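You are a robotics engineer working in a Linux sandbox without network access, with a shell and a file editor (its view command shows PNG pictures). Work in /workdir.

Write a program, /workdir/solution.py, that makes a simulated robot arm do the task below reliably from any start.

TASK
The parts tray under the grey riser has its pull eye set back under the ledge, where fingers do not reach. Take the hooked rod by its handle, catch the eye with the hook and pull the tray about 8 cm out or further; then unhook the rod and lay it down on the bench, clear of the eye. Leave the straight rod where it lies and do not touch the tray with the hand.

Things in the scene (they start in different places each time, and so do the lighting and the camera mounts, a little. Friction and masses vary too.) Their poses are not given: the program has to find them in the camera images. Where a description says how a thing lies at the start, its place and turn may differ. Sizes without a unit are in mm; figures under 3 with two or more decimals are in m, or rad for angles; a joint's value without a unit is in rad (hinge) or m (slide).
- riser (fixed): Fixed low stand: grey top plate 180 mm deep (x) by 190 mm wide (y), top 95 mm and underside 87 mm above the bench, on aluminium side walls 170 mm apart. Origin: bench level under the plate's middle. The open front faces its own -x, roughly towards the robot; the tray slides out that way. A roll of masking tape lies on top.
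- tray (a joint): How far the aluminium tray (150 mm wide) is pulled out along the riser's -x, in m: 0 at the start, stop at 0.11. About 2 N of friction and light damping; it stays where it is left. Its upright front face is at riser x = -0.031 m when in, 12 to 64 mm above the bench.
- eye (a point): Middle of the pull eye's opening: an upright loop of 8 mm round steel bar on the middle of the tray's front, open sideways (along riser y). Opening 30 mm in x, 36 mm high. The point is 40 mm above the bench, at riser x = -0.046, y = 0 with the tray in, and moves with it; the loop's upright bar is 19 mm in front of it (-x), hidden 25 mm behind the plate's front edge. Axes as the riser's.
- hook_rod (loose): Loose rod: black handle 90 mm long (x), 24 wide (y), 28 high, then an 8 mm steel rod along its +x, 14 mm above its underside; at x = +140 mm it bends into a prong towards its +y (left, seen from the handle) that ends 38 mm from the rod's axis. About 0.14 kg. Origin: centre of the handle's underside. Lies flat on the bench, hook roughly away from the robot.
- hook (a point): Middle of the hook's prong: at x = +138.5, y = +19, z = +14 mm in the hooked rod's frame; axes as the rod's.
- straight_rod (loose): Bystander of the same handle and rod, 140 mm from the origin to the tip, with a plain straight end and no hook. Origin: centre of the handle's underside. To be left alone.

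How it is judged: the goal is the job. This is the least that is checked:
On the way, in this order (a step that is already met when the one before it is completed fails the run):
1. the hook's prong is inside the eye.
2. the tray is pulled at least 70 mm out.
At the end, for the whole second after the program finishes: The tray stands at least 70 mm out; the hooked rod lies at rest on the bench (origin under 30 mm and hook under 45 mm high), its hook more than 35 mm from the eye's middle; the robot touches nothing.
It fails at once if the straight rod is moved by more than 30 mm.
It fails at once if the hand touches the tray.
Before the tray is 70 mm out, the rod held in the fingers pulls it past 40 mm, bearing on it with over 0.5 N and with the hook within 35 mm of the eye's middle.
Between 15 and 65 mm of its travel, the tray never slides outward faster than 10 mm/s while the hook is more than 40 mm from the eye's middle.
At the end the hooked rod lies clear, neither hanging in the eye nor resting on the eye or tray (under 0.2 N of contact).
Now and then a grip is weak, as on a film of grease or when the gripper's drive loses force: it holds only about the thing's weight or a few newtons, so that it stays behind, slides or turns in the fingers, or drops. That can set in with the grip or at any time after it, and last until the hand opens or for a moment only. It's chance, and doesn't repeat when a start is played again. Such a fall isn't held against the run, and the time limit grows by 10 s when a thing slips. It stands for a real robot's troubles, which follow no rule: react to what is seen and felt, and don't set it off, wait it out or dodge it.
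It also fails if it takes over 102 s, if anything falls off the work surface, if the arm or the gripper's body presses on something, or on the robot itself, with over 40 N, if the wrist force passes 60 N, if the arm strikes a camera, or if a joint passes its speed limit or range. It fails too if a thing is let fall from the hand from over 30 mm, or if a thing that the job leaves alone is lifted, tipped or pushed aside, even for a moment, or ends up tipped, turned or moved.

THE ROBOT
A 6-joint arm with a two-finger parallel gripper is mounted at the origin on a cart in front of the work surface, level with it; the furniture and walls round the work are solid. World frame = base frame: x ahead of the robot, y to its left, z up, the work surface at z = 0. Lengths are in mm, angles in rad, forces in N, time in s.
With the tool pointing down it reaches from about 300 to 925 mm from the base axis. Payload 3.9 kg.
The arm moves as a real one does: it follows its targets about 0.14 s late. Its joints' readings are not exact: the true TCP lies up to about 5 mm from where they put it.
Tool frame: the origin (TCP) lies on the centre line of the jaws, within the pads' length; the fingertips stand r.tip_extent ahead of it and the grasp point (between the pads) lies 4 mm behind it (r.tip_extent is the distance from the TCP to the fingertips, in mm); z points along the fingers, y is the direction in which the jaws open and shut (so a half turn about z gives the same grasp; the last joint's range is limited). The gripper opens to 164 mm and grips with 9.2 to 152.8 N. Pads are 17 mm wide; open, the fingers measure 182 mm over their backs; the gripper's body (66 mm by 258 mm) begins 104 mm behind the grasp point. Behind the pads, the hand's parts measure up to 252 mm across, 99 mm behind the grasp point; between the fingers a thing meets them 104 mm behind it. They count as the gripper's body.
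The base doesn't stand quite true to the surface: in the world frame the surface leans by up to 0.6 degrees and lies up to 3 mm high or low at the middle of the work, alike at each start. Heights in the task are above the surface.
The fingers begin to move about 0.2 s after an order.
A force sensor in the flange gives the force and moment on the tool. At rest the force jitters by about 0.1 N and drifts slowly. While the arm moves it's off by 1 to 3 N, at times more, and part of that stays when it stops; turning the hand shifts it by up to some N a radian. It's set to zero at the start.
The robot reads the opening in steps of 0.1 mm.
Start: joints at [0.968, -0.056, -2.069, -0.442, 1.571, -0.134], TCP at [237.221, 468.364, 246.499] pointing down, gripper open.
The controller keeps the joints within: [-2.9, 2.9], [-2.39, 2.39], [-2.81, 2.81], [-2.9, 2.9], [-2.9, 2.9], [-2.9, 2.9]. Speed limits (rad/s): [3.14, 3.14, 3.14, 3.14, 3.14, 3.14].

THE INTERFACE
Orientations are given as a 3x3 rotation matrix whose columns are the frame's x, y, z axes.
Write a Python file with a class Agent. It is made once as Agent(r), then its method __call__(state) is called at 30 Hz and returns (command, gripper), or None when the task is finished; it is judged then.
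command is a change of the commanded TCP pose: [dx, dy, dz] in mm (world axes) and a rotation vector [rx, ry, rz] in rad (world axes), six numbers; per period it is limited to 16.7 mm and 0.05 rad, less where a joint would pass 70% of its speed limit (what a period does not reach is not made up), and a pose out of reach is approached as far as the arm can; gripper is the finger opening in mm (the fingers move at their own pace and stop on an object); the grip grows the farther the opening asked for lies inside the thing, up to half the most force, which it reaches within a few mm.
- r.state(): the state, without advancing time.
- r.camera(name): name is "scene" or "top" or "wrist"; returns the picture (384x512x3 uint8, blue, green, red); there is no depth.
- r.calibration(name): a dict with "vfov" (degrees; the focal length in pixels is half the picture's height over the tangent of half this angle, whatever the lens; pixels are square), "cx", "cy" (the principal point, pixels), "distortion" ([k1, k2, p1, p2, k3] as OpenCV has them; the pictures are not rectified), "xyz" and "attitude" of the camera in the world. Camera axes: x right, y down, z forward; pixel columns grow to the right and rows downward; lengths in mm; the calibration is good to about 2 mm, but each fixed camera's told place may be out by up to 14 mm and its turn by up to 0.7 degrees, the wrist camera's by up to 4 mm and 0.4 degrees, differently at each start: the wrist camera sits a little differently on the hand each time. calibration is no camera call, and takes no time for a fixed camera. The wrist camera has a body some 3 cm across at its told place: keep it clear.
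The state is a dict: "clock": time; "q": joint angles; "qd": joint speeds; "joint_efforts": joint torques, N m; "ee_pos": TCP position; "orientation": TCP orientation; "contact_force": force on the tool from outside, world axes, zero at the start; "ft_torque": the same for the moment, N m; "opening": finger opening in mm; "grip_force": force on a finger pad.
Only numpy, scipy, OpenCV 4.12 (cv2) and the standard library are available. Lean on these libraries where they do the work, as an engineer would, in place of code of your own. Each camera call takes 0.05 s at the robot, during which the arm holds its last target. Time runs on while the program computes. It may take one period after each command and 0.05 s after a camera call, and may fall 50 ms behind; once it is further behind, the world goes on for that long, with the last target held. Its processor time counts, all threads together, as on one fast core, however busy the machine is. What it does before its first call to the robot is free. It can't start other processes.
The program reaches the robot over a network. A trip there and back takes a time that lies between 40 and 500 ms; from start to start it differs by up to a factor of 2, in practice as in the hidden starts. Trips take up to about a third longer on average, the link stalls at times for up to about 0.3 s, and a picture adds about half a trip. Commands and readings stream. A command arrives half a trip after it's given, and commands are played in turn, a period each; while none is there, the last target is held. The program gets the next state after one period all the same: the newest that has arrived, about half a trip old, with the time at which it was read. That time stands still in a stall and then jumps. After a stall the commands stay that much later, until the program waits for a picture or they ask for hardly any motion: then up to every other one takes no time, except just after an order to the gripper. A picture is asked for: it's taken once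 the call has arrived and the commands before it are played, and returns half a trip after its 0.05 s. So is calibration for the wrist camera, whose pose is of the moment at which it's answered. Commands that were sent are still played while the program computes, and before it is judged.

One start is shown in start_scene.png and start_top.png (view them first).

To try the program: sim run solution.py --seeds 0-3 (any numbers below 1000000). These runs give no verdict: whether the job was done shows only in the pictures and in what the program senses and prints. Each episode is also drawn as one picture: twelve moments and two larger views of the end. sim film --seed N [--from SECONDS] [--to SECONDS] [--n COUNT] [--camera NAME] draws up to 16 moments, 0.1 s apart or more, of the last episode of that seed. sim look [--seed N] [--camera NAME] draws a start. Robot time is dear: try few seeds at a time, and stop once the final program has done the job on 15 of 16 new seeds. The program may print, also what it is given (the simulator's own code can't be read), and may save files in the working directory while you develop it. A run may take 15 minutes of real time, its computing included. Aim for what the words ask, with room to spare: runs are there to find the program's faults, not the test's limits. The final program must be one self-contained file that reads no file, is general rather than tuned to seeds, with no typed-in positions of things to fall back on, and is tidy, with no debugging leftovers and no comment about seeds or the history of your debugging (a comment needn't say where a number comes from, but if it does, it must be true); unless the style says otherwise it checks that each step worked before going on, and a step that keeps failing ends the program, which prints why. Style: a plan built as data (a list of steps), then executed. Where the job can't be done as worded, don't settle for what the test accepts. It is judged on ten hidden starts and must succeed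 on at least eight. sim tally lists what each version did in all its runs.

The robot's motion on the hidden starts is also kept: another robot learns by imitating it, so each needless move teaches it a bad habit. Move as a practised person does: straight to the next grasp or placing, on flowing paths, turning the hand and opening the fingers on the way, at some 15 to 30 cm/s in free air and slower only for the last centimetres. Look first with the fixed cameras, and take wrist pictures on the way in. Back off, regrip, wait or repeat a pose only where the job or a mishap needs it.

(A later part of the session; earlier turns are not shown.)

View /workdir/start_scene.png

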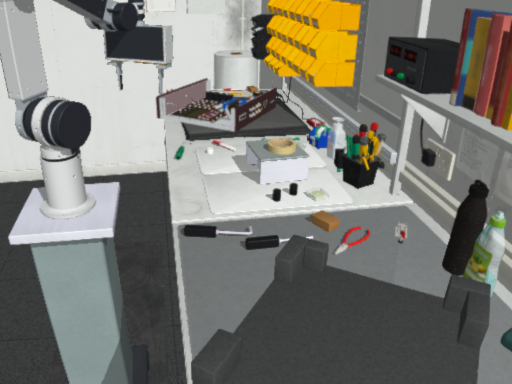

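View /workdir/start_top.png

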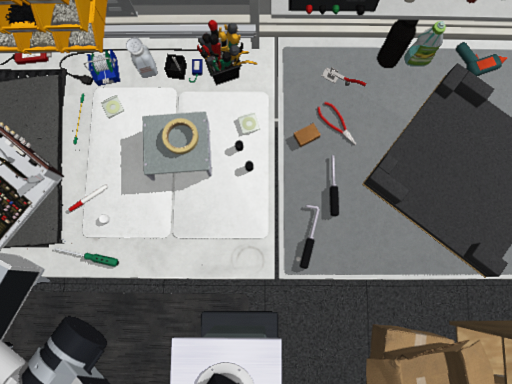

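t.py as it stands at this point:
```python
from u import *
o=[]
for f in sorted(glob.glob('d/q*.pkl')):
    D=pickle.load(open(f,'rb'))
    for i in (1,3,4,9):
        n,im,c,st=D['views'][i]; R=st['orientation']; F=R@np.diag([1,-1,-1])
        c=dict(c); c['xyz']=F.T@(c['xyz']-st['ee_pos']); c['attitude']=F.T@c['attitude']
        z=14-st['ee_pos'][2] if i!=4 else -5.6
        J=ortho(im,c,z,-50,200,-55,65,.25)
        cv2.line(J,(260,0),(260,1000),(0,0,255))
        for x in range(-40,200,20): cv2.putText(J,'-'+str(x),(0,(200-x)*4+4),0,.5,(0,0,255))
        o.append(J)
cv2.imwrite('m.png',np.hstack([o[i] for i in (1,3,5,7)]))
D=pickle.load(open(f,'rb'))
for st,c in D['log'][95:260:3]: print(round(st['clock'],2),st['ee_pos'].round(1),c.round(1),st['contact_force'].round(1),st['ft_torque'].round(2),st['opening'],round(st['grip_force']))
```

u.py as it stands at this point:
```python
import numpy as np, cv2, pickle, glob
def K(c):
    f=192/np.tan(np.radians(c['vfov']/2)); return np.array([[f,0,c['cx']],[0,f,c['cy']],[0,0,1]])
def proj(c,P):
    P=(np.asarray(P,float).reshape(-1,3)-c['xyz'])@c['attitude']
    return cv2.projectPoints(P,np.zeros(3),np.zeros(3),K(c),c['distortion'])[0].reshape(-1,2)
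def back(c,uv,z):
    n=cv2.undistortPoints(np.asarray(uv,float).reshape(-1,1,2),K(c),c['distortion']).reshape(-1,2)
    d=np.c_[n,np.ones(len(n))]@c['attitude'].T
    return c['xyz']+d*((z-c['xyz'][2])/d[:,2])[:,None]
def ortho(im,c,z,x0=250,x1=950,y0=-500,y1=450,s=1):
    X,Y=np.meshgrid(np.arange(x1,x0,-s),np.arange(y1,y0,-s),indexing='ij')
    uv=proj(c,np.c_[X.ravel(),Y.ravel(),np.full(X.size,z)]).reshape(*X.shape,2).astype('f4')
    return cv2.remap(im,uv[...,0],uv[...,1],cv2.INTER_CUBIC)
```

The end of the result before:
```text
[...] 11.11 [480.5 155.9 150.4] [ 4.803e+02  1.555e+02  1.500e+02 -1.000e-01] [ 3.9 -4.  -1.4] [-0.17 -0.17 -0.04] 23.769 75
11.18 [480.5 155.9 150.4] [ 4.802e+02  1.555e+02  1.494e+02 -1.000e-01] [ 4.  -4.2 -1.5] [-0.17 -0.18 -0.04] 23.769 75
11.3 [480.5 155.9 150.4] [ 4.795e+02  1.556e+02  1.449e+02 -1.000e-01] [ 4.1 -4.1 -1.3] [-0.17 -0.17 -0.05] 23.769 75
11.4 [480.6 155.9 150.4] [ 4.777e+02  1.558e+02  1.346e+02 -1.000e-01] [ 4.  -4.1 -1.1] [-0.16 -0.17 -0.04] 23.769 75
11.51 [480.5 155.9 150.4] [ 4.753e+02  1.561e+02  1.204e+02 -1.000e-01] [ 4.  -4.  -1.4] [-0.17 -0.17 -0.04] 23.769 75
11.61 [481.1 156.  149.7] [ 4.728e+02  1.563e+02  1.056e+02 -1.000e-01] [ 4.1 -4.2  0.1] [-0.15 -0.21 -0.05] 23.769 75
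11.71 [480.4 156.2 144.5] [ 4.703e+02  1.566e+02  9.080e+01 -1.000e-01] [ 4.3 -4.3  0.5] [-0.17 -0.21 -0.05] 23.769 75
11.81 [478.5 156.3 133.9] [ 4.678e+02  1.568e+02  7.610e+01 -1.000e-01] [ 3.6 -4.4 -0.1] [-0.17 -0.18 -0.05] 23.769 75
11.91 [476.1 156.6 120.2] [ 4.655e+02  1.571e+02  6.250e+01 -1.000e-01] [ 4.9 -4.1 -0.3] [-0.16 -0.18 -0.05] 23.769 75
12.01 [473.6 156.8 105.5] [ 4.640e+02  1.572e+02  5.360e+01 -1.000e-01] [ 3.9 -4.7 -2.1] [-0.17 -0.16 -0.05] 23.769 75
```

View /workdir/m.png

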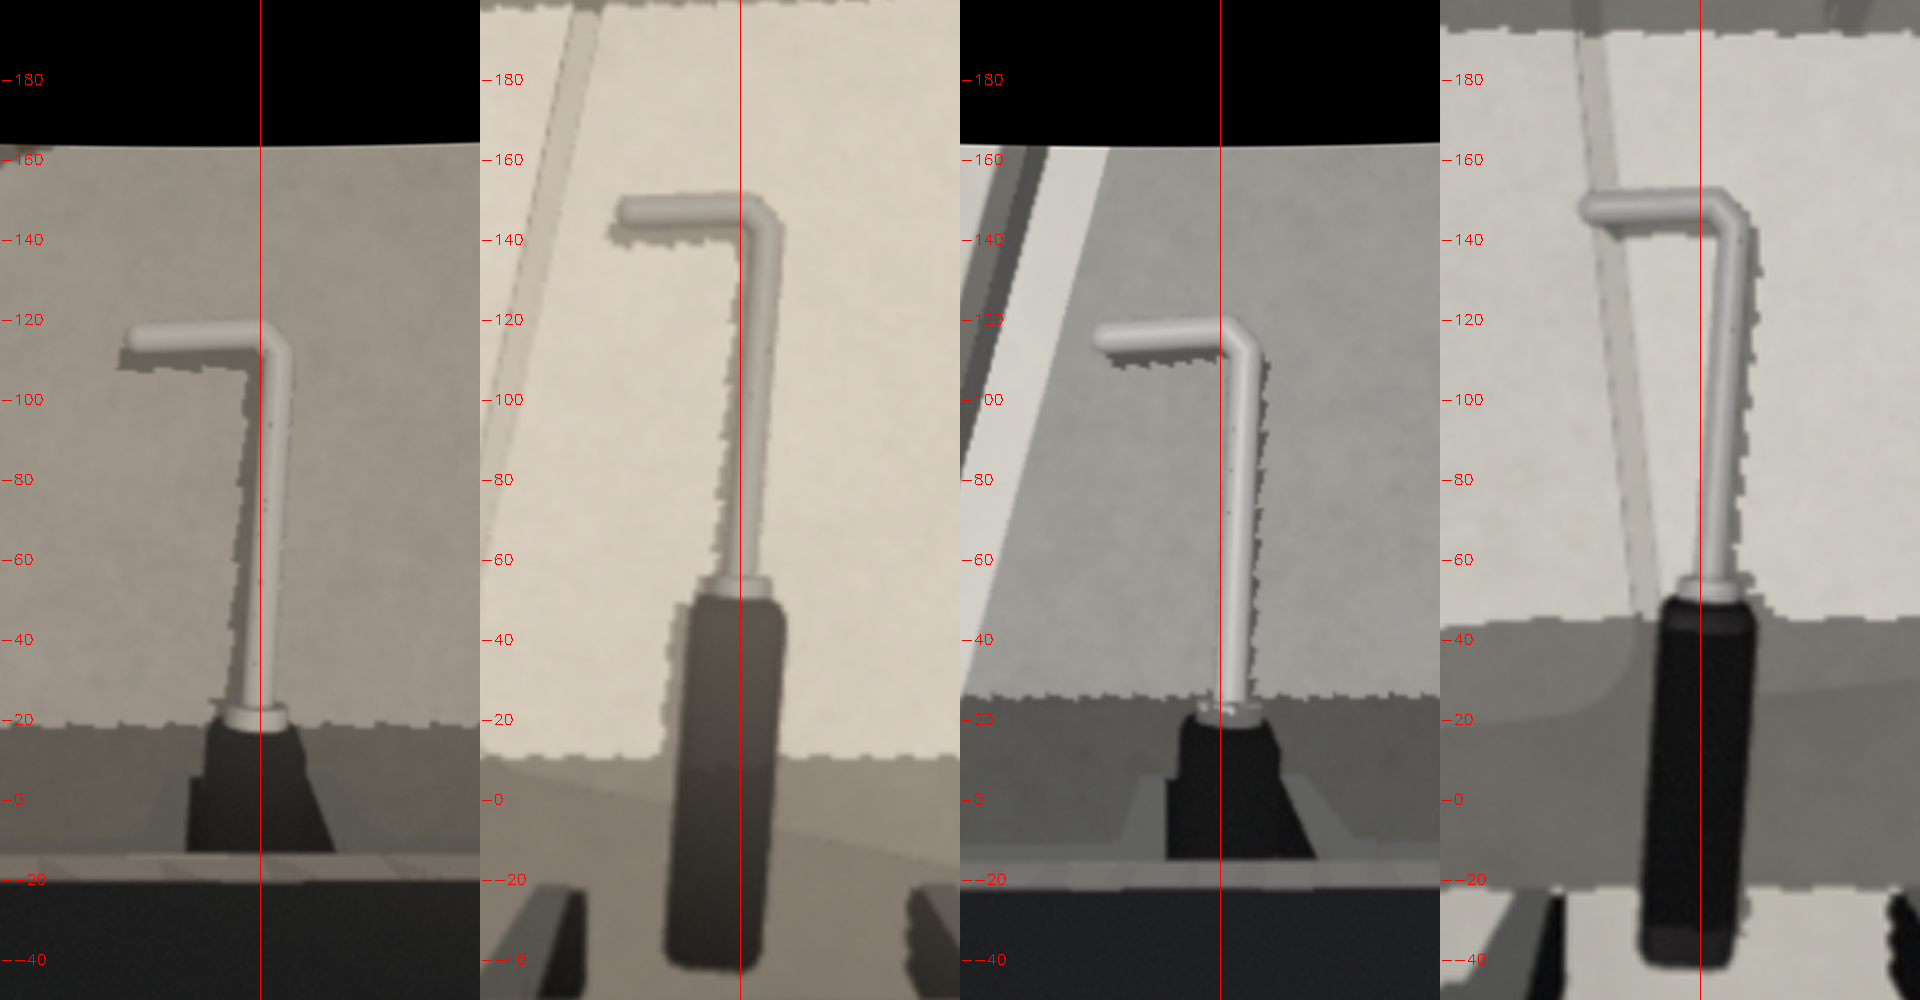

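```bash
cd /workdir; cat > vis.py <<'E'
from dataclasses import dataclass

import cv2
import numpy as np
from scipy import ndimage
from scipy.spatial.transform import Rotation

# Sizes in mm, angles in rad. A pose is [x, y, z, yaw]; the hand always points down.
PLATE_DEPTH, PLATE_WIDTH, PLATE_TOP = 180.0, 190.0, 95.0
TRAY_FRONT_X, TRAY_WIDTH, TRAY_TOP = -31.0, 150.0, 64.0
EYE_X, EYE_Z, EYE_LENGTH, EYE_HEIGHT = -46.0, 40.0, 30.0, 36.0
HANDLE_END, AXIS_Z, BAR_RADIUS = 45.0, 14.0, 4.0
HOOK_X, HOOK_Y, PRONG_TIP = 138.5, 19.0, 40.0
FERRULE_TOP, HANDLE_SHOULDER = 22.0, 26.0
WRIST_CLEAR_ROWS = 222          # the gripper's body fills the wrist picture below this row


# ---------------------------------------------------------------- geometry

def turn(yaw):
    return np.array([[np.cos(yaw), -np.sin(yaw)], [np.sin(yaw), np.cos(yaw)]])


def wrap(angle):
    return (angle + np.pi) % (2 * np.pi) - np.pi


def at(frame, x=0.0, y=0.0, z=0.0, yaw=0.0):
    """The world pose of a pose given in `frame`."""
    return np.r_[frame[:2] + turn(frame[3]) @ [x, y], frame[2] + z, wrap(frame[3] + yaw)]


def within(frame, pose):
    """A world pose expressed in `frame`."""
    return np.r_[turn(-frame[3]) @ (pose[:2] - frame[:2]), pose[2] - frame[2], wrap(pose[3] - frame[3])]


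def level(pose, z):
    return np.r_[pose[:2], z, pose[3]]


# ---------------------------------------------------------------- vision

class View:
    """A picture with its calibration, which can be resampled on level planes."""

    def __init__(self, image, calibration, clear_rows=None):
        self.colour = image
        self.shade = np.log(cv2.cvtColor(image, cv2.COLOR_BGR2GRAY).astype(np.float32) + 20)
        if clear_rows:
            self.shade[clear_rows:] = np.nan
        focal = image.shape[0] / 2 / np.tan(np.radians(calibration["vfov"]) / 2)
        self.matrix = np.array([[focal, 0, calibration["cx"]], [0, focal, calibration["cy"]], [0, 0, 1]])
        self.distortion = np.asarray(calibration["distortion"], float)
        self.xyz = np.asarray(calibration["xyz"], float)
        self.attitude = np.asarray(calibration["attitude"], float)

    def patch(self, frame, xs, ys, image=None):
        """Log brightness (or `image`) at the evenly spaced points [xs, ys] of `frame`; NaN where unseen."""
        axes = turn(frame[3])
        grid = np.column_stack([np.r_[axes[:, 1] * (ys[1] - ys[0]), 0], np.r_[axes[:, 0] * (xs[1] - xs[0]), 0],
                                at(frame, xs[0], ys[0])[:3] - self.xyz])
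        maps = cv2.initUndistortRectifyMap(self.matrix, self.distortion, np.linalg.inv(self.attitude.T @ grid),
                                           np.eye(3), (len(ys), len(xs)), cv2.CV_32FC1)
        if image is not None:
            return cv2.remap(image, *maps, cv2.INTER_LINEAR)
        return cv2.remap(self.shade, *maps, cv2.INTER_LINEAR, borderValue=np.nan)

    def rescale(self, pose, scale):
        """Where a thing really is that looks `scale` times its size at `pose`."""
        return np.r_[self.xyz + (pose[:3] - self.xyz) / scale, pose[3]]


def span(low, high, step):
    return np.arange(low, high + step / 2, step)


def shifted(patch, cells, axis):
    """The value `cells` further along `axis`."""
    return np.roll(patch, -int(round(cells)), axis)


def smooth(patch, cells, axis):
    size = int(cells) | 1
    return cv2.blur(np.nan_to_num(patch), (size, 1) if axis else (1, size))


def edges(patch, axis, reach, run):
    """Evidence, 0 to 1, of an edge across `axis` that is straight for `run` cells."""
    step = np.abs(smooth(shifted(patch, reach, axis) - shifted(patch, -reach, axis), run, 1 - axis))
    return step / (step + 0.05)


def bars(patch, axis, step):
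    """Evidence of 8 mm round steel bar across `axis`: two edges and, unlike a shadow, a bright crown."""
    rim = edges(patch, axis, 0.8 / step, 6 / step)
    outline = np.sqrt(shifted(rim, BAR_RADIUS / step, axis) * shifted(rim, -BAR_RADIUS / step, axis))
    crown = smooth(patch - (shifted(patch, 2.8 / step, axis) + shifted(patch, -2.8 / step, axis)) / 2,
                   6 / step, 1 - axis)
    return outline + 0.4 * np.tanh(crown / 0.05)


def ridges(patch, axis, step):
    """Evidence of the steel bar where it is only a few pixels wide: a thin line, bright or dark."""
    a, b = (smooth(patch - shifted(patch, side * 8 / step, axis), 6 / step, 1 - axis) for side in (-1, 1))
    return np.tanh(np.maximum(np.minimum(a, b), 0.5 * np.minimum(-a, -b)) / 0.15)


def best_line(evidence, along, across, start, end, reach):
    """The best straight line from (along[0], start +- reach) to (along[-1], end +- reach): score and both ends."""
    step = across[1] - across[0]
    rows = np.linspace(0, len(along) - 1, 16).round().astype(int)
    a, b = np.meshgrid(start + span(-reach[0], reach[0], step), end + span(-reach[1], reach[1], step))
    columns = (a[..., None] + (b - a)[..., None] * rows / rows[-1] - across[0]) / step
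    score = evidence[rows, columns.round().astype(int)].mean(-1)
    best = score.argmax()
    return score.flat[best], a.flat[best], b.flat[best]


def peak(profile, positions):
    """Height and interpolated position of a profile's maximum."""
    i = int(np.clip(profile.argmax(), 1, len(profile) - 2))
    a, b, c = profile[i - 1:i + 2]
    shift = np.clip((c - a) / (2 * max(2 * b - a - c, 1e-9)), -1, 1)
    return profile.max(), positions[i] + shift * (positions[1] - positions[0])


def find_riser(view, centre):
    """The plate's whole outline, anywhere around `centre`: score and pose."""
    step, best = 2.5, (0.0, None)
    xs, ys = span(-380, 380, step), span(-550, 550, step)
    for yaw in np.radians(span(-36, 36, 2)):
        frame = np.r_[centre[:2], PLATE_TOP, yaw]
        patch = view.patch(frame, xs, ys)
        along, across = (np.nan_to_num(np.abs(shifted(patch, 1, k) - shifted(patch, -1, k))) for k in (0, 1))
        ends = smooth(np.clip(along - across, 0, 0.2), 0.95 * PLATE_WIDTH / step, 1)
        sides = smooth(np.clip(across - along, 0, 0.2), 0.95 * PLATE_DEPTH / step, 0)
        score = (shifted(ends, PLATE_DEPTH / 2 / step, 0) * shifted(ends, -PLATE_DEPTH / 2 / step, 0)
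                 * shifted(sides, PLATE_WIDTH / 2 / step, 1) * shifted(sides, -PLATE_WIDTH / 2 / step, 1))
        _, top, _, (j, i) = cv2.minMaxLoc(score)
        if top > best[0]:
            best = (top, at(frame, xs[i], ys[j], -PLATE_TOP))
    return best[0] ** 0.25 / 0.2, best[1]


def fit_riser(view, guess):
    """The plate's front edge and the sides that start from it, near `guess`: score and pose."""
    step, best = 0.5, (-np.inf, None, 0.0)
    xs, ys = span(-PLATE_DEPTH / 2 - 20, -PLATE_DEPTH / 2 + 60, step), span(-125, 125, step)
    for yaw in np.radians(span(-3.5, 3.5, 0.35)):
        frame = at(guess, z=PLATE_TOP, yaw=yaw)
        patch = view.patch(frame, xs, ys)
        front = edges(patch, 0, 2, 15)
        side = np.where(np.isnan(patch), 0, edges(patch, 1, 2, 15) - 0.4)
        front_sum = np.cumsum(front, 1)[2:81]
        side_sum = np.cumsum(side[::-1], 0)[::-1][2:81]
        for width in span(PLATE_WIDTH - 8, PLATE_WIDTH + 8, step):
            n = int(round(width / step))
            line = (front_sum[:, n:] - front_sum[:, :-n]) / n
            score = line + (side_sum[:, n:] + side_sum[:, :-n]) * step / 60
            _, top, _, (j, i) = cv2.minMaxLoc(score)
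            if top > best[0]:
                middle = view.rescale(at(frame, xs[i + 2], ys[j] + width / 2), width / PLATE_WIDTH)
                best = (top, at(middle, PLATE_DEPTH / 2, z=-PLATE_TOP), line[i, j])
    return best


def find_handles(view, centre, half_size, yaws):
    """Poses of dark bars of a handle's size around `centre`, best first; which end is which is left open."""
    step, found = 2.5, []
    xs, ys = span(-half_size, half_size, step), span(-half_size, half_size, step)
    for yaw in yaws:
        frame = at(centre, z=AXIS_Z, yaw=yaw)
        patch = view.patch(frame, xs, ys)
        core = np.maximum(shifted(patch, 7.5 / step, 1), shifted(patch, -7.5 / step, 1))
        flanks = np.minimum(shifted(patch, 17.5 / step, 1), shifted(patch, -17.5 / step, 1))
        dark = np.clip(flanks - np.maximum(core, patch), -0.2, 0.5)
        score = 2 * smooth(dark, 2 * HANDLE_END / step, 0) - smooth(np.maximum(dark, 0), 3 * HANDLE_END / step, 0)
        for i, j in np.argwhere((score > 0.25) & (score == cv2.dilate(score, np.ones((15, 15))))):
            found.append((score[i, j], at(frame, xs[i], ys[j], -AXIS_Z)))
    handles = []
    for _, pose in sorted(found, key=lambda item: -item[0]):
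        if all(np.linalg.norm(pose[:2] - other[:2]) > 35 for other in handles):
            handles.append(pose)
    return handles


def fit_shaft(view, guess, evidence, reach):
    """The steel shaft near `guess`: score, and `guess` moved sideways and turned onto it."""
    step = 0.4
    xs, ys = span(54, 128, step), span(-32, 32, step)
    score, near, far = best_line(evidence(view.patch(at(guess, z=AXIS_Z), xs, ys), 1, step), xs, ys, 0, 0, reach)
    slope = (far - near) / (xs[-1] - xs[0])
    return score, at(guess, y=near - slope * xs[0], yaw=np.arctan(slope))


def fit_prong(view, rod, evidence, side, expected=HOOK_X, reach=8.0):
    """The prong on the left (`side` 1) or right (-1) of the shaft: score and x of its middle."""
    step, lean = 0.4, 0.075
    xs, ys = span(-reach - 12, reach + 12, step), span(-9, 15, step)
    frame = at(rod, expected, side * HOOK_Y, AXIS_Z, side * lean)
    profile = np.median(evidence(view.patch(frame, xs, side * ys), 0, step), 1)
    inside = np.abs(xs) <= reach
    score, x = peak(profile[inside], xs[inside])
    return score, expected + x


def fit_handle_end(view, rod, end, reach=10.0):
    """Contrast and x of the handle's front (`end` 1) or rear (-1) end."""
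    xs, ys = span(-reach - 2, reach + 2, 0.4), span(-5, 5, 1.0)
    frame = at(rod, end * HANDLE_END, z=FERRULE_TOP if end > 0 else HANDLE_SHOULDER)
    profile = np.exp(view.patch(frame, xs, ys)).mean(1)
    rise = np.nan_to_num(end * (profile[6:] - profile[:-6]) / np.minimum(profile[6:], profile[:-6]))
    _, x = peak(np.nan_to_num(end * (profile[6:] - profile[:-6])) * (rise > 0.6 * rise.max()), xs[3:-3])
    return rise.max(), end * HANDLE_END + x
E
cat > t.py <<'E'
from vis import *
import pickle,glob,time
np.set_printoptions(precision=3,suppress=True)
for f in sorted(glob.glob('d/q*.pkl')):
    D=pickle.load(open(f,'rb')); V=[View(im,c,222 if n=='wrist' else None) for n,im,c,st in D['views']]
    H=[np.r_[st['ee_pos'],np.arctan2(st['orientation'][1,0],st['orientation'][0,0])] for *_,st in D['views']]
    t=time.time(); s,ri=find_riser(V[0],np.array([650,0.])); print('riser',s,ri,time.time()-t)
    t=time.time(); print(fit_riser(V[4],ri),time.time()-t)
    t=time.time(); hs=find_handles(V[0],np.array([600,0,0,0.]),550,np.radians(span(-90,84,6))); print(time.time()-t)
    for h in hs:
        s,p=max((fit_shaft(V[0],at(h,yaw=a),ridges,(6,14)) for a in (0,np.pi)),key=lambda r:r[0]); print('  ',h,s,p,fit_prong(V[0],p,ridges,1),fit_prong(V[0],p,ridges,-1))
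    for i in (1,2,9):
        t=time.time(); hs=find_handles(V[i],level(at(H[i],20),0),150,np.radians(span(-12,12,6)))
        s,p=fit_shaft(V[i],hs[0],bars,(6,14)); 
        print(i,len(hs),s,p,np.array([fit_prong(V[i],p,bars,1),fit_prong(V[i],p,bars,-1),fit_handle_end(V[i],p,1),fit_handle_end(V[i],p,-1)]).ravel(),time.time()-t)
    for i in (3,4,7,8):
        g=at(H[i],-25,0,-19.6); s,p=fit_shaft(V[i],g,bars,(5,12))
        print(i,s,within(H[i],p),np.array([fit_prong(V[i],p,bars,1),fit_handle_end(V[i],p,1)]).ravel())
    L=[st for st,c in D['log']]; t0=D['views'][8][3]['clock']
    for st in L:
        if t0<st['clock']<t0+1.3 and int(st['clock']*30)%3==0: print(round(st['clock'],2),st['ee_pos'][2].round(1),st['opening'],st['contact_force'],st['ft_torque'])
E
python3 t.py
```

```text
riser 0.8321298813866899 [720.464 203.079   0.      0.244] 0.1570732593536377
(1.3179631233215332, array([733.814, 194.418,   0.   ,   0.232]), np.float32(0.7680432)) 0.08164596557617188
0.18019890785217285
   [ 481.336 -200.609    0.       0.419] 0.924477 [ 479.502 -196.49     0.       0.424] (np.float32(-0.00590699), np.float64(141.69858438381917)) (np.float32(0.038444847), np.float64(133.60370454788202))
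   [ 537.275 -288.135    0.       0.105] 0.9616764 [ 536.731 -282.963    0.       0.105] (np.float32(0.8987199), np.float64(130.89999999999995)) (np.float32(0.052816574), np.float64(145.35349376797666))
   [35.382 17.85   0.     1.257] -0.007477765 [27.958 20.262  0.     1.128] (np.float32(0.018364856), np.float64(144.11674753129472)) (np.float32(0.02027022), np.float64(143.7323118120431))
   [365.905 389.687   0.      1.361] 0.5262381 [361.21  390.685   0.      1.361] (np.float32(0.0055363406), np.float64(136.63212326765054)) (np.float32(0.97029436), np.float64(143.36854898929587))
   [ 577.045 -440.211    0.       0.838] 0.7538752 [ 571.502 -435.219    0.      -2.277] (np.float32(0.08622743), np.float64(132.39129961729046)) (np.float32(0.023819339), np.float64(134.35503839254375))
   [1092.743  383.093    0.       1.466] 0.9109057 [1094.141  382.946    0.      -1.605] (np.float32(0.011964015), np.float64(145.13654750585548)) (np.float32(0.008936114), np.float64(130.89999999999995))
   [1092.5   -437.5      0.      -1.571] 0.74146175 [1093.3   -437.5      0.       1.571] (np.float32(0.032070808), np.float64(146.4999999999999)) (np.float32(-0.004336224), np.float64(145.9961459040641))
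   [1092.5    172.5      0.      -1.571] 0.8443672 [1086.457  172.5      0.       1.533] (np.float32(0.33591777), np.float64(145.80995963811864)) (np.float32(-0.0039099385), np.float64(130.89999999999995))
   [704.903 556.514   0.      0.105] 0.54486525 [704.92  556.353   0.     -0.003] (np.float32(0.08005879), np.float64(140.79368007183066)) (np.float32(0.005206379), np.float64(131.30808796212074))
   [905.375 562.502   0.      0.105] 0.99865806 [905.536 560.975   0.     -3.08 ] (np.float32(0.0011126195), np.float64(134.07393571138377)) (np.float32(0.080377474), np.float64(140.4710629373788))
   [955.159 637.779   0.     -1.361] 0.2410447 [955.318 637.813   0.      1.673] (np.float32(0.0), np.float64(131.29999999999995)) (np.float32(0.0), np.float64(131.29999999999995))
   [825.03  561.599   0.      0.105] 0.99806863 [825.62  555.986   0.     -3.075] (np.float32(0.027301993), np.float64(137.84376674890513)) (np.float32(0.082852416), np.float64(141.7565041959285))
   [1092.184  220.153    0.      -1.466] 0.9129191 [1088.905  219.809    0.       1.541] (np.float32(0.1042498), np.float64(133.92359186410897)) (np.float32(-0.0028083515), np.float64(143.70647672489275))
   [1092.5   -180.       0.      -1.571] 0.54316425 [1092.316 -180.       0.       1.56 ] (np.float32(0.061917786), np.float64(138.5281152635812)) (np.float32(-0.03144583), np.float64(131.05330152511593))
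   [745.468 553.236   0.      0.105] 0.9949522 [745.684 551.183   0.      0.062] (np.float32(0.050973017), np.float64(140.67098456621162)) (np.float32(0.013513589), np.float64(145.76982290744772))
   [991.614 472.646   0.      0.419] 0.19930427 [988.739 479.105   0.     -2.636] (np.float32(0.6531079), np.float64(144.7795361161231)) (np.float32(0.18359086), np.float64(146.4999999999999))
   [1092.453  265.429    0.      -1.466] 0.8655035 [1091.926  265.374    0.       1.562] (np.float32(0.019210782), np.float64(143.30415158458044)) (np.float32(-0.014872724), np.float64(135.01982330083842))
   [1092.5   -237.5      0.      -1.571] 0.79573023 [1093.3   -237.5      0.      -1.571] (np.float32(0.0062513594), np.float64(135.00037602186197)) (np.float32(0.020602595), np.float64(146.4999999999999))
   [1092.5   -390.       0.      -1.571] 0.65118235 [1095.159 -390.       0.       1.598] (np.float32(0.017431295), np.float64(135.695786659792)) (np.float32(-0.00010448031), np.float64(143.70432413183144))
   [941.84   40.097   0.     -1.257] 0.05211813 [929.492  36.085   0.     -1.049] (np.float32(0.033096723), np.float64(132.41131103038782)) (np.float32(0.064925395), np.float64(136.29763946533197))
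   [ 110.    -550.       0.      -1.571] 0.38025796 [ 107.038 -550.       0.      -1.479] (np.float32(0.015103357), np.float64(132.21294918060298)) (np.float32(0.0092839645), np.float64(137.67843489646904))
   [1092.228  330.358    0.       1.466] 0.73838794 [1089.497  330.645    0.      -1.573] (np.float32(0.0012558824), np.float64(141.85309937000267)) (np.float32(0.010900066), np.float64(146.20922969579686))
   [1140.367   79.077    0.       0.209] 0.3566412 [1139.931   81.128    0.      -2.997] (np.float32(0.7085496), np.float64(145.63125586509696)) (np.float32(0.88735706), np.float64(132.78739335536952))
   [1092.5   -122.5      0.      -1.571] 0.48916018 [1101.614 -122.5      0.       1.694] (np.float32(0.6925717), np.float64(145.35900608301154)) (np.float32(0.5964821), np.float64(144.55535135865202))
   [1093.281 -292.541    0.      -1.466] 0.5688373 [1093.808 -292.485    0.      -1.579] (np.float32(0.004863277), np.float64(131.03997342586513)) (np.float32(0.024519771), np.float64(143.44182825088492))
   [648.47  696.456   0.      0.838] 0.34888762 [654.447 691.074   0.     -2.342] (np.float32(-0.058843162), np.float64(130.89999999999995)) (np.float32(0.0976247), np.float64(142.15682420134536))
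   [373.784 702.768   0.      1.152] 0.10273974 [373.172 703.04    0.     -1.903] (np.float32(0.018838136), np.float64(138.92187207490198)) (np.float32(0.42788467), np.float64(146.4999999999999))
   [938.182 514.971   0.      1.466] 0.2323178 [934.752 515.332   0.     -1.708] (np.float32(0.52148306), np.float64(130.89999999999995)) (np.float32(0.022956626), np.float64(136.34397208690638))
   [1032.5    550.       0.      -1.571] 0.85407984 [1033.624  550.       0.      -1.555] (np.float32(0.03606482), np.float64(143.03056359291068)) (np.float32(0.74171257), np.float64(146.4999999999999))
   [ 448.624 -221.227    0.       0.628] 0.76419896 [ 441.806 -211.843    0.       0.431] (np.float32(-0.03411727), np.float64(135.83069708347315)) (np.float32(0.06070663), np.float64(140.3873908042907))
   [1092.5    -60.       0.      -1.571] 0.49686316 [1093.884  -60.       0.      -1.582] (np.float32(-0.010613997), np.float64(141.39230337142936)) (np.float32(0.019795692), np.float64(133.47612388134))
   [360.    347.5     0.     -1.571] 0.15160888 [357.762 347.5     0.      1.463] (np.float32(0.014679384), np.float64(130.89999999999995)) (np.float32(0.07617322), np.float64(137.24806588888163))
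   [1171.401  -54.899    0.       0.209] 0.33502477 [1173.669  -65.569    0.      -3.124] (np.float32(0.0144056305), np.float64(136.60818541049952)) (np.float32(0.056732018), np.float64(138.848897075653))
   [ 494.314 -288.031    0.      -0.105] 0.3743228 [ 494.331 -287.869    0.       0.003] (np.float32(0.1582091), np.float64(142.51536900252094)) (np.float32(0.09674049), np.float64(145.67974024862042))
   [1072.354 -600.162    0.      -0.105] 0.009455711 [1074.362 -581.057    0.      -2.992] (np.float32(0.058314107), np.float64(137.70833754539484)) (np.float32(0.02135217), np.float64(138.4614690393209))
   [  97.508 -440.144    0.       1.361] 0.14021964 [  95.668 -439.753    0.       1.415] (np.float32(0.3276016), np.float64(136.8418265640735)) (np.float32(0.13929322), np.float64(139.4320612907409))
   [1150.  450.    0.    0.] 0.4085307 [1150.     450.67     0.      -3.055] (np.float32(0.6935312), np.float64(140.38218823671332)) (np.float32(0.6016551), np.float64(146.37887783050527))
   [932.722 471.118   0.      1.361] 0.45284632 [938.591 469.871   0.      1.361] (np.float32(0.024106123), np.float64(139.707013785839)) (np.float32(0.06842437), np.float64(135.25868451893325))
   [1050.   -62.5    0.     0. ] 0.39270973 [1050.     -68.792    0.       0.005] (np.float32(0.0), np.float64(131.29999999999995)) (np.float32(0.0), np.float64(131.29999999999995))
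   [ 515.731 -181.742    0.       0.628] 0.15430292 [ 517.199 -183.762    0.       0.564] (np.float32(0.04925321), np.float64(136.4462631940841)) (np.float32(-0.435226), np.float64(131.09556157588955))
   [ 603.251 -410.855    0.       0.733] 0.30433416 [ 594.056 -400.644    0.      -2.237] (np.float32(0.06536792), np.float64(140.18443239927285)) (np.float32(0.02250969), np.float64(140.97513005137435))
   [954.907 162.991   0.     -1.466] 0.17394611 [954.875 162.987   0.     -1.488] (np.float32(0.27114695), np.float64(138.24933322668068)) (np.float32(0.264371), np.float64(137.7296551227569))
   [212.377 629.344   0.     -0.209] 0.11098766 [211.98  627.472   0.      2.808] (np.float32(-0.19070472), np.float64(146.4999999999999)) (np.float32(0.0), np.float64(131.29999999999995))
   [982.53  400.791   0.      0.209] 0.0743559 [985.962 384.643   0.     -3.124] (np.float32(0.06847015), np.float64(145.30642282813778)) (np.float32(0.10017464), np.float64(139.6413849949836))
   [689.38   11.672   0.     -0.209] 0.20038664 [689.065  10.191   0.     -0.285] (np.float32(0.013991606), np.float64(146.4999999999999)) (np.float32(0.28198543), np.float64(134.01556326746936))
   [  99.947 -500.472    0.       1.466] 0.10824158 [ 100.184 -500.497    0.       1.574] (np.float32(0.08844306), np.float64(141.3818676173686)) (np.float32(0.19911864), np.float64(145.71671237498512))
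1 3 1.0575641 [ 546.811 -315.226    0.       0.104] [  1.054 140.93    0.131 135.639   0.944  45.709   0.707 -44.932] 0.006383419036865234
2 2 1.0632555 [ 543.523 -310.284    0.       0.104] [  1.06  142.207   0.139 135.292   1.005  46.767   0.728 -43.719] 0.006373167037963867
9 1 0.99898297 [455.246  97.806   0.      0.126] [  0.998 137.786   0.061 137.61    0.595  43.326   0.    -55.4  ] 0.006328582763671875
3 1.0692203 [-25.      4.357 -19.6    -0.062] [  1.044 139.874   1.643  44.167]
4 1.1904798 [-25.      4.249 -19.6    -0.067] [  1.155 139.78    1.198  44.413]
7 1.1982491 [-25.      4.249 -19.6    -0.067] [  1.202 139.912   0.997  44.562]
8 1.0610797 [-25.      3.157 -19.6    -0.062] [  1.1   139.784   1.014  44.321]
16.43 19.5 23.907999999999998 [-2.964 -0.472 -1.361] [-0.025 -0.025 -0.008]
16.52 19.5 23.907999999999998 [-3.117 -0.51  -1.529] [-0.021 -0.022 -0.004]
16.6 19.5 23.907999999999998 [-3.014 -0.461 -1.506] [-0.031 -0.026 -0.005]
16.63 19.5 23.907999999999998 [-2.883 -0.476 -1.581] [-0.034 -0.023 -0.008]
16.71 19.5 23.907999999999998 [-2.943 -0.411 -1.608] [-0.034 -0.021 -0.01 ]
16.73 19.5 23.907999999999998 [-2.956 -0.552 -1.295] [-0.023 -0.022 -0.006]
16.8 19.5 23.907999999999998 [-3.075 -0.505 -1.5  ] [-0.034 -0.02  -0.007]
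16.91 19.5 23.907999999999998 [-3.071 -0.543 -1.566] [-0.03  -0.021 -0.006]
16.93 19.5 23.907999999999998 [-2.935 -0.452 -1.54 ] [-0.033 -0.026 -0.002]
17.11 19.5 34.193999999999996 [-3.079 -0.474  0.269] [-0.023  0.022 -0.009]
17.22 19.5 49.76199999999999 [-3.008 -0.454  0.271] [-0.032  0.003 -0.005]
17.31 19.5 55.044 [-2.913 -0.291  0.091] [-0.023  0.003 -0.013]
17.33 19.5 55.461 [-3.215 -0.351  0.079] [-0.026  0.006 -0.007]
17.41 19.5 55.878 [-3.081 -0.328  0.006] [-0.026  0.007 -0.012]
17.51 19.5 56.016999999999996 [-2.961 -0.339 -0.058] [-0.029  0.009 -0.008]
17.61 19.5 56.016999999999996 [-3.123 -0.314  0.219] [-0.031 -0.001 -0.01 ]
17.62 19.5 56.016999999999996 [-2.947 -0.267 -0.023] [-0.023  0.002 -0.   ]
17.71 20.5 56.016999999999996 [-2.264  0.262 -1.311] [-0.025 -0.015 -0.008]
riser 0.8965484753648117 [713.926 185.408   0.     -0.14 ] 0.13960742950439453
(1.582294225692749, array([704.625, 185.671,   3.637,  -0.115]), np.float32(0.7591084)) 0.07944202423095703
0.15845227241516113
   [ 488.197 -243.568    0.       0.209] 0.9416036 [ 487.465 -240.12     0.       0.226] (np.float32(0.91212), np.float64(138.9644566893577)) (np.float32(0.008222606), np.float64(146.4999999999999))
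   [ 501.381 -401.784    0.       0.209] 0.9595356 [ 501.073 -400.335    0.       0.263] (np.float32(0.012405182), np.float64(142.2070078134536)) (np.float32(0.09061577), np.float64(145.55567874908436))
   [192.601 400.313   0.      1.152] 0.21537358 [188.186 402.279   0.      1.174] (np.float32(0.010282578), np.float64(146.4999999999999)) (np.float32(0.048225477), np.float64(133.1026442408561))
   [387.393 382.563   0.      1.361] 0.3098008 [389.741 382.064   0.      1.361] (np.float32(0.013925182), np.float64(139.56126041412347)) (np.float32(0.77421284), np.float64(136.19358077645296))
   [ 112.482 -503.719    0.      -1.466] 0.15323874 [ 115.546 -503.397    0.      -1.412] (np.float32(0.17545654), np.float64(146.4999999999999)) (np.float32(0.05360461), np.float64(138.10009203567162))
   [1160.163   55.833    0.       0.314] 0.4155221 [1162.649   48.183    0.      -2.865] (np.float32(0.8205437), np.float64(143.73835178911676)) (np.float32(0.6164535), np.float64(141.40202193260185))
   [952.5 542.5   0.    0. ] 0.9975787 [952.5   543.819   0.     -3.088] (np.float32(0.019480994), np.float64(141.0907722592353)) (np.float32(0.12042197), np.float64(130.89999999999995))
   [825.  542.5   0.    0. ] 0.89331484 [825.    542.338   0.     -3.034] (np.float32(0.03785083), np.float64(130.89999999999995)) (np.float32(0.15195228), np.float64(143.148162806034))
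   [1115.    -205.       0.      -1.571] 0.49858534 [1114.2   -205.       0.      -1.571] (np.float32(-0.010904515), np.float64(141.67380093038074)) (np.float32(0.010635822), np.float64(142.28086162805548))
   [1117.5    362.5      0.      -1.571] 0.6895448 [1114.084  362.5      0.      -1.582] (np.float32(0.0063719414), np.float64(130.89999999999995)) (np.float32(0.0030443307), np.float64(141.79287615418426))
   [887.5 542.5   0.    0. ] 0.99729925 [887.5   543.17    0.     -3.055] (np.float32(0.012314598), np.float64(141.7242869064211)) (np.float32(0.077147), np.float64(130.89999999999995))
   [964.604  18.578   0.     -1.257] 0.07925965 [946.991  12.855   0.     -1.008] (np.float32(0.0358792), np.float64(134.7475326418876)) (np.float32(0.06313752), np.float64(135.86445921659464))
   [ 126.34  -587.731    0.      -1.466] 0.4781634 [ 121.512 -588.238    0.      -1.369] (np.float32(0.020525273), np.float64(138.36219130754463)) (np.float32(0.24766327), np.float64(145.66131471395482))
   [979.613 642.977   0.     -1.361] 0.34589607 [980.628 643.192   0.      1.689] (np.float32(0.0), np.float64(131.29999999999995)) (np.float32(0.0), np.float64(131.29999999999995))
   [1115.     147.5      0.      -1.571] 0.7090285 [1115.076  147.5      0.       1.587] (np.float32(0.22794864), np.float64(140.48358649909488)) (np.float32(0.0014385636), np.float64(133.919668495655))
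   [960.294 480.593   0.      1.361] 0.3638867 [953.907 481.95    0.     -1.667] (np.float32(0.09666533), np.float64(131.0639999389648)) (np.float32(0.009278349), np.float64(143.29917394155626))
   [1117.748  310.079    0.       1.466] 0.7095809 [1111.577  310.728    0.      -1.547] (np.float32(-0.007900921), np.float64(138.31273380517953)) (np.float32(0.04112339), np.float64(132.60969606637948))
   [1215.676 -311.296    0.      -1.361] 0.6813733 [1200.956 -314.425    0.       1.614] (np.float32(-0.029301623), np.float64(131.73072583079335)) (np.float32(0.020659367), np.float64(131.85494905710215))
   [1115.    -145.       0.      -1.571] 0.40319154 [1114.2   -145.       0.      -1.571] (np.float32(-0.008663067), np.float64(146.4999999999999)) (np.float32(0.021653393), np.float64(135.20554513931268))
   [ 593.054 -464.659    0.       0.942] 0.19440264 [ 591.033 -463.191    0.      -2.264] (np.float32(0.07373142), np.float64(146.4999999999999)) (np.float32(0.025011567), np.float64(145.5825870513915))
   [1060.272  504.653    0.       1.466] 0.9674462 [1068.271  503.812    0.       1.504] (np.float32(0.12359698), np.float64(143.18598716258992)) (np.float32(0.43867686), np.float64(130.89999999999995))
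   [1115.    -297.5      0.      -1.571] 0.6907869 [1114.2   -297.5      0.      -1.571] (np.float32(0.0009813305), np.float64(130.89999999999995)) (np.float32(0.005604261), np.float64(134.47444071173663))
   [1117.5    257.5      0.      -1.571] 0.7042781 [1114.192  257.5      0.      -1.576] (np.float32(0.006316207), np.float64(131.65016745924945)) (np.float32(0.043700866), np.float64(145.89218697547904))
   [1027.998  454.504    0.       0.314] 0.39160645 [1025.192  463.14     0.      -2.683] (np.float32(0.041275084), np.float64(146.4999999999999)) (np.float32(0.08685867), np.float64(146.38365471363056))
   [1114.971 -498.904    0.      -1.466] 0.6966702 [1113.939 -499.012    0.       1.568] (np.float32(0.0062143793), np.float64(142.1899660408496)) (np.float32(-0.001890604), np.float64(131.2012100219726))
   [147.639 341.907   0.      0.628] 0.11397016 [138.787 354.091   0.     -2.29 ] (np.float32(0.024031144), np.float64(146.36092553138724)) (np.float32(0.0), np.float64(131.29999999999995))
   [985.333 591.016   0.     -1.466] 0.28741652 [967.464 589.138   0.      1.457] (np.float32(0.15599863), np.float64(140.03407281041137)) (np.float32(0.017848345), np.float64(135.83328546285622))
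   [1115.     190.       0.      -1.571] 0.67296827 [1112.416  190.       0.       1.56 ] (np.float32(0.40658125), np.float64(142.71975220441809)) (np.float32(-0.0014003108), np.float64(146.4999999999999))
   [670.764 676.382   0.      0.838] 0.43227148 [674.604 672.924   0.      0.859] (np.float32(0.0), np.float64(131.29999999999995)) (np.float32(0.0), np.float64(131.29999999999995))
   [381.751 630.817   0.      1.257] 0.27826798 [372.426 633.847   0.      1.128] (np.float32(0.0), np.float64(131.29999999999995)) (np.float32(0.0), np.float64(131.29999999999995))
   [993.664 443.456   0.      0.419] 0.17633674 [1002.041  424.642    0.       0.683] (np.float32(0.12596115), np.float64(131.0586554765701)) (np.float32(0.5405781), np.float64(134.51522575169795))
   [1150.   422.5    0.     0. ] 0.35929495 [1150.     418.176    0.      -3.125] (np.float32(0.30033872), np.float64(137.14844360351555)) (np.float32(-0.051885378), np.float64(132.52424770444625))
   [1004.845  379.975    0.       0.209] 0.13065645 [1006.219  373.514    0.      -3.061] (np.float32(0.028196488), np.float64(141.92542730569832)) (np.float32(0.15488711), np.float64(132.10193619895722))
   [622.952 612.269   0.     -1.152] 0.4324845 [624.453 612.937   0.      2.027] (np.float32(0.0), np.float64(131.29999999999995)) (np.float32(0.0), np.float64(131.29999999999995))
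   [1156.327  -16.017    0.      -0.209] 0.5884899 [1158.97    -3.581    0.       3.056] (np.float32(0.96618277), np.float64(146.4999999999999)) (np.float32(0.63863224), np.float64(137.93436239957802))
   [1115.     -85.       0.      -1.571] 0.3050591 [1101.995  -85.       0.       1.442] (np.float32(0.5413853), np.float64(134.18876100182527)) (np.float32(0.597834), np.float64(133.13781474828716))
   [401.19  690.566   0.      1.152] 0.096428156 [391.541 694.862   0.     -1.898] (np.float32(9.303622e-05), np.float64(135.07093855142588)) (np.float32(0.21015377), np.float64(144.54320172369472))
   [1071.33   -83.691    0.       0.105] 0.100330815 [1070.001  -71.047    0.      -2.913] (np.float32(0.031865027), np.float64(146.4999999999999)) (np.float32(0.012416095), np.float64(146.4999999999999))
   [ 437.5 -247.5    0.     0. ] 0.43000293 [ 437.5   -259.1      0.       0.197] (np.float32(0.027038975), np.float64(146.0042256474494)) (np.float32(0.031071512), np.float64(143.4117738246917))
   [ 613.271 -432.014    0.       1.047] 0.09740384 [ 616.726 -434.009    0.      -2.234] (np.float32(0.094885096), np.float64(132.65484740734095)) (np.float32(0.048391502), np.float64(131.84385724067684))
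   [ 530.  -237.5    0.     0. ] 0.37174457 [ 530.    -224.516    0.      -2.934] (np.float32(0.025366), np.float64(146.4999999999999)) (np.float32(0.064064324), np.float64(138.48034981340163))
   [1120.283 -451.698    0.      -1.361] 0.3273414 [1120.441 -451.664    0.       1.673] (np.float32(0.030918961), np.float64(138.756508052349)) (np.float32(-0.00450163), np.float64(130.89999999999995))
   [560.693 441.148   0.     -0.942] 0.42468655 [556.547 438.136   0.     -0.959] (np.float32(0.03827703), np.float64(136.2066437005996)) (np.float32(0.017958933), np.float64(135.4579215407371))
   [ 458.297 -419.562    0.       0.524] 0.46734205 [ 452.151 -408.917    0.       0.321] (np.float32(0.01666508), np.float64(140.10248289015135)) (np.float32(0.11582274), np.float64(143.587246108055))
1 3 1.15964 [ 478.696 -252.467    0.       0.245] [  1.143 143.169   0.109 131.721   2.14   48.003   1.253 -41.826] 0.006620168685913086
2 3 1.1526979 [ 478.061 -249.14     0.       0.25 ] [  1.15  142.903   0.094 131.163   1.798  47.746   0.951 -42.879] 0.0069196224212646484
9 2 1.1582333 [423.658 163.518   0.     -0.175] [  1.155 143.106   0.055 131.133   2.163  45.254   0.258 -34.256] 0.006918668746948242
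3 1.1721352 [-25.     -2.011 -19.6    -0.041] [  1.157 140.701   1.804  45.04 ]
4 1.1204259 [-25.     -0.411 -19.6    -0.041] [  1.064 142.116   1.888  45.075]
7 1.1315997 [-25.     -0.411 -19.6    -0.041] [  1.151 141.674   1.88   45.07 ]
8 1.1189702 [-25.     -0.411 -19.6    -0.041] [  1.19  141.593   1.914  45.07 ]
14.82 19.5 23.769 [ 4.002 -3.937 -1.179] [-0.166 -0.168 -0.05 ]
14.9 19.5 23.769 [ 3.876 -4.12  -1.185] [-0.169 -0.173 -0.046]
14.93 19.5 23.769 [ 4.056 -4.043 -1.279] [-0.163 -0.176 -0.039]
15.03 19.5 23.769 [ 3.941 -4.097 -1.173] [-0.162 -0.17  -0.043]
15.1 19.5 23.769 [ 4.171 -3.89  -1.189] [-0.164 -0.16  -0.049]
15.13 19.5 23.769 [ 4.07  -3.966 -1.152] [-0.163 -0.168 -0.039]
15.22 19.5 23.769 [ 4.032 -4.045 -1.3  ] [-0.176 -0.165 -0.047]
15.32 19.5 32.943 [ 4.063 -4.133  0.196] [-0.159 -0.144 -0.054]
15.43 19.5 48.372 [ 4.091 -4.134  0.263] [-0.17  -0.141 -0.048]
15.5 19.5 54.48799999999999 [ 4.129 -4.258 -0.038] [-0.162 -0.147 -0.045]
15.53 19.5 55.044 [ 3.833 -4.133  0.013] [-0.164 -0.132 -0.048]
15.61 19.5 55.878 [ 3.828 -4.197  0.023] [-0.165 -0.146 -0.052]
15.63 19.5 55.878 [ 4.109 -4.083  0.008] [-0.166 -0.134 -0.051]
15.72 19.5 56.016999999999996 [ 3.946 -4.209  0.136] [-0.17  -0.143 -0.051]
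15.82 19.5 56.016999999999996 [ 3.959 -4.119 -0.03 ] [-0.166 -0.147 -0.044]
15.9 19.5 56.016999999999996 [ 4.22  -4.182 -0.418] [-0.167 -0.146 -0.051]
15.93 19.8 56.016999999999996 [ 4.541 -3.844 -0.642] [-0.157 -0.172 -0.056]
16.02 22.0 56.016999999999996 [ 4.074 -4.224 -1.301] [-0.168 -0.184 -0.049]
```

```bash
cd /workdir; python3 -c "
from u import *
o=[]
for f in sorted(glob.glob('d/q*.pkl')):
    D=pickle.load(open(f,'rb'))
    o.append(np.hstack([cv2.resize(D['views'][i][1][20:130,220:310],None,fx=5,fy=5,interpolation=cv2.INTER_CUBIC) for i in (3,4,7,8)]))
o=np.vstack(o); o[::50,::3]=(0,0,255)
cv2.imwrite('m.png',o)"
```

View /workdir/m.png

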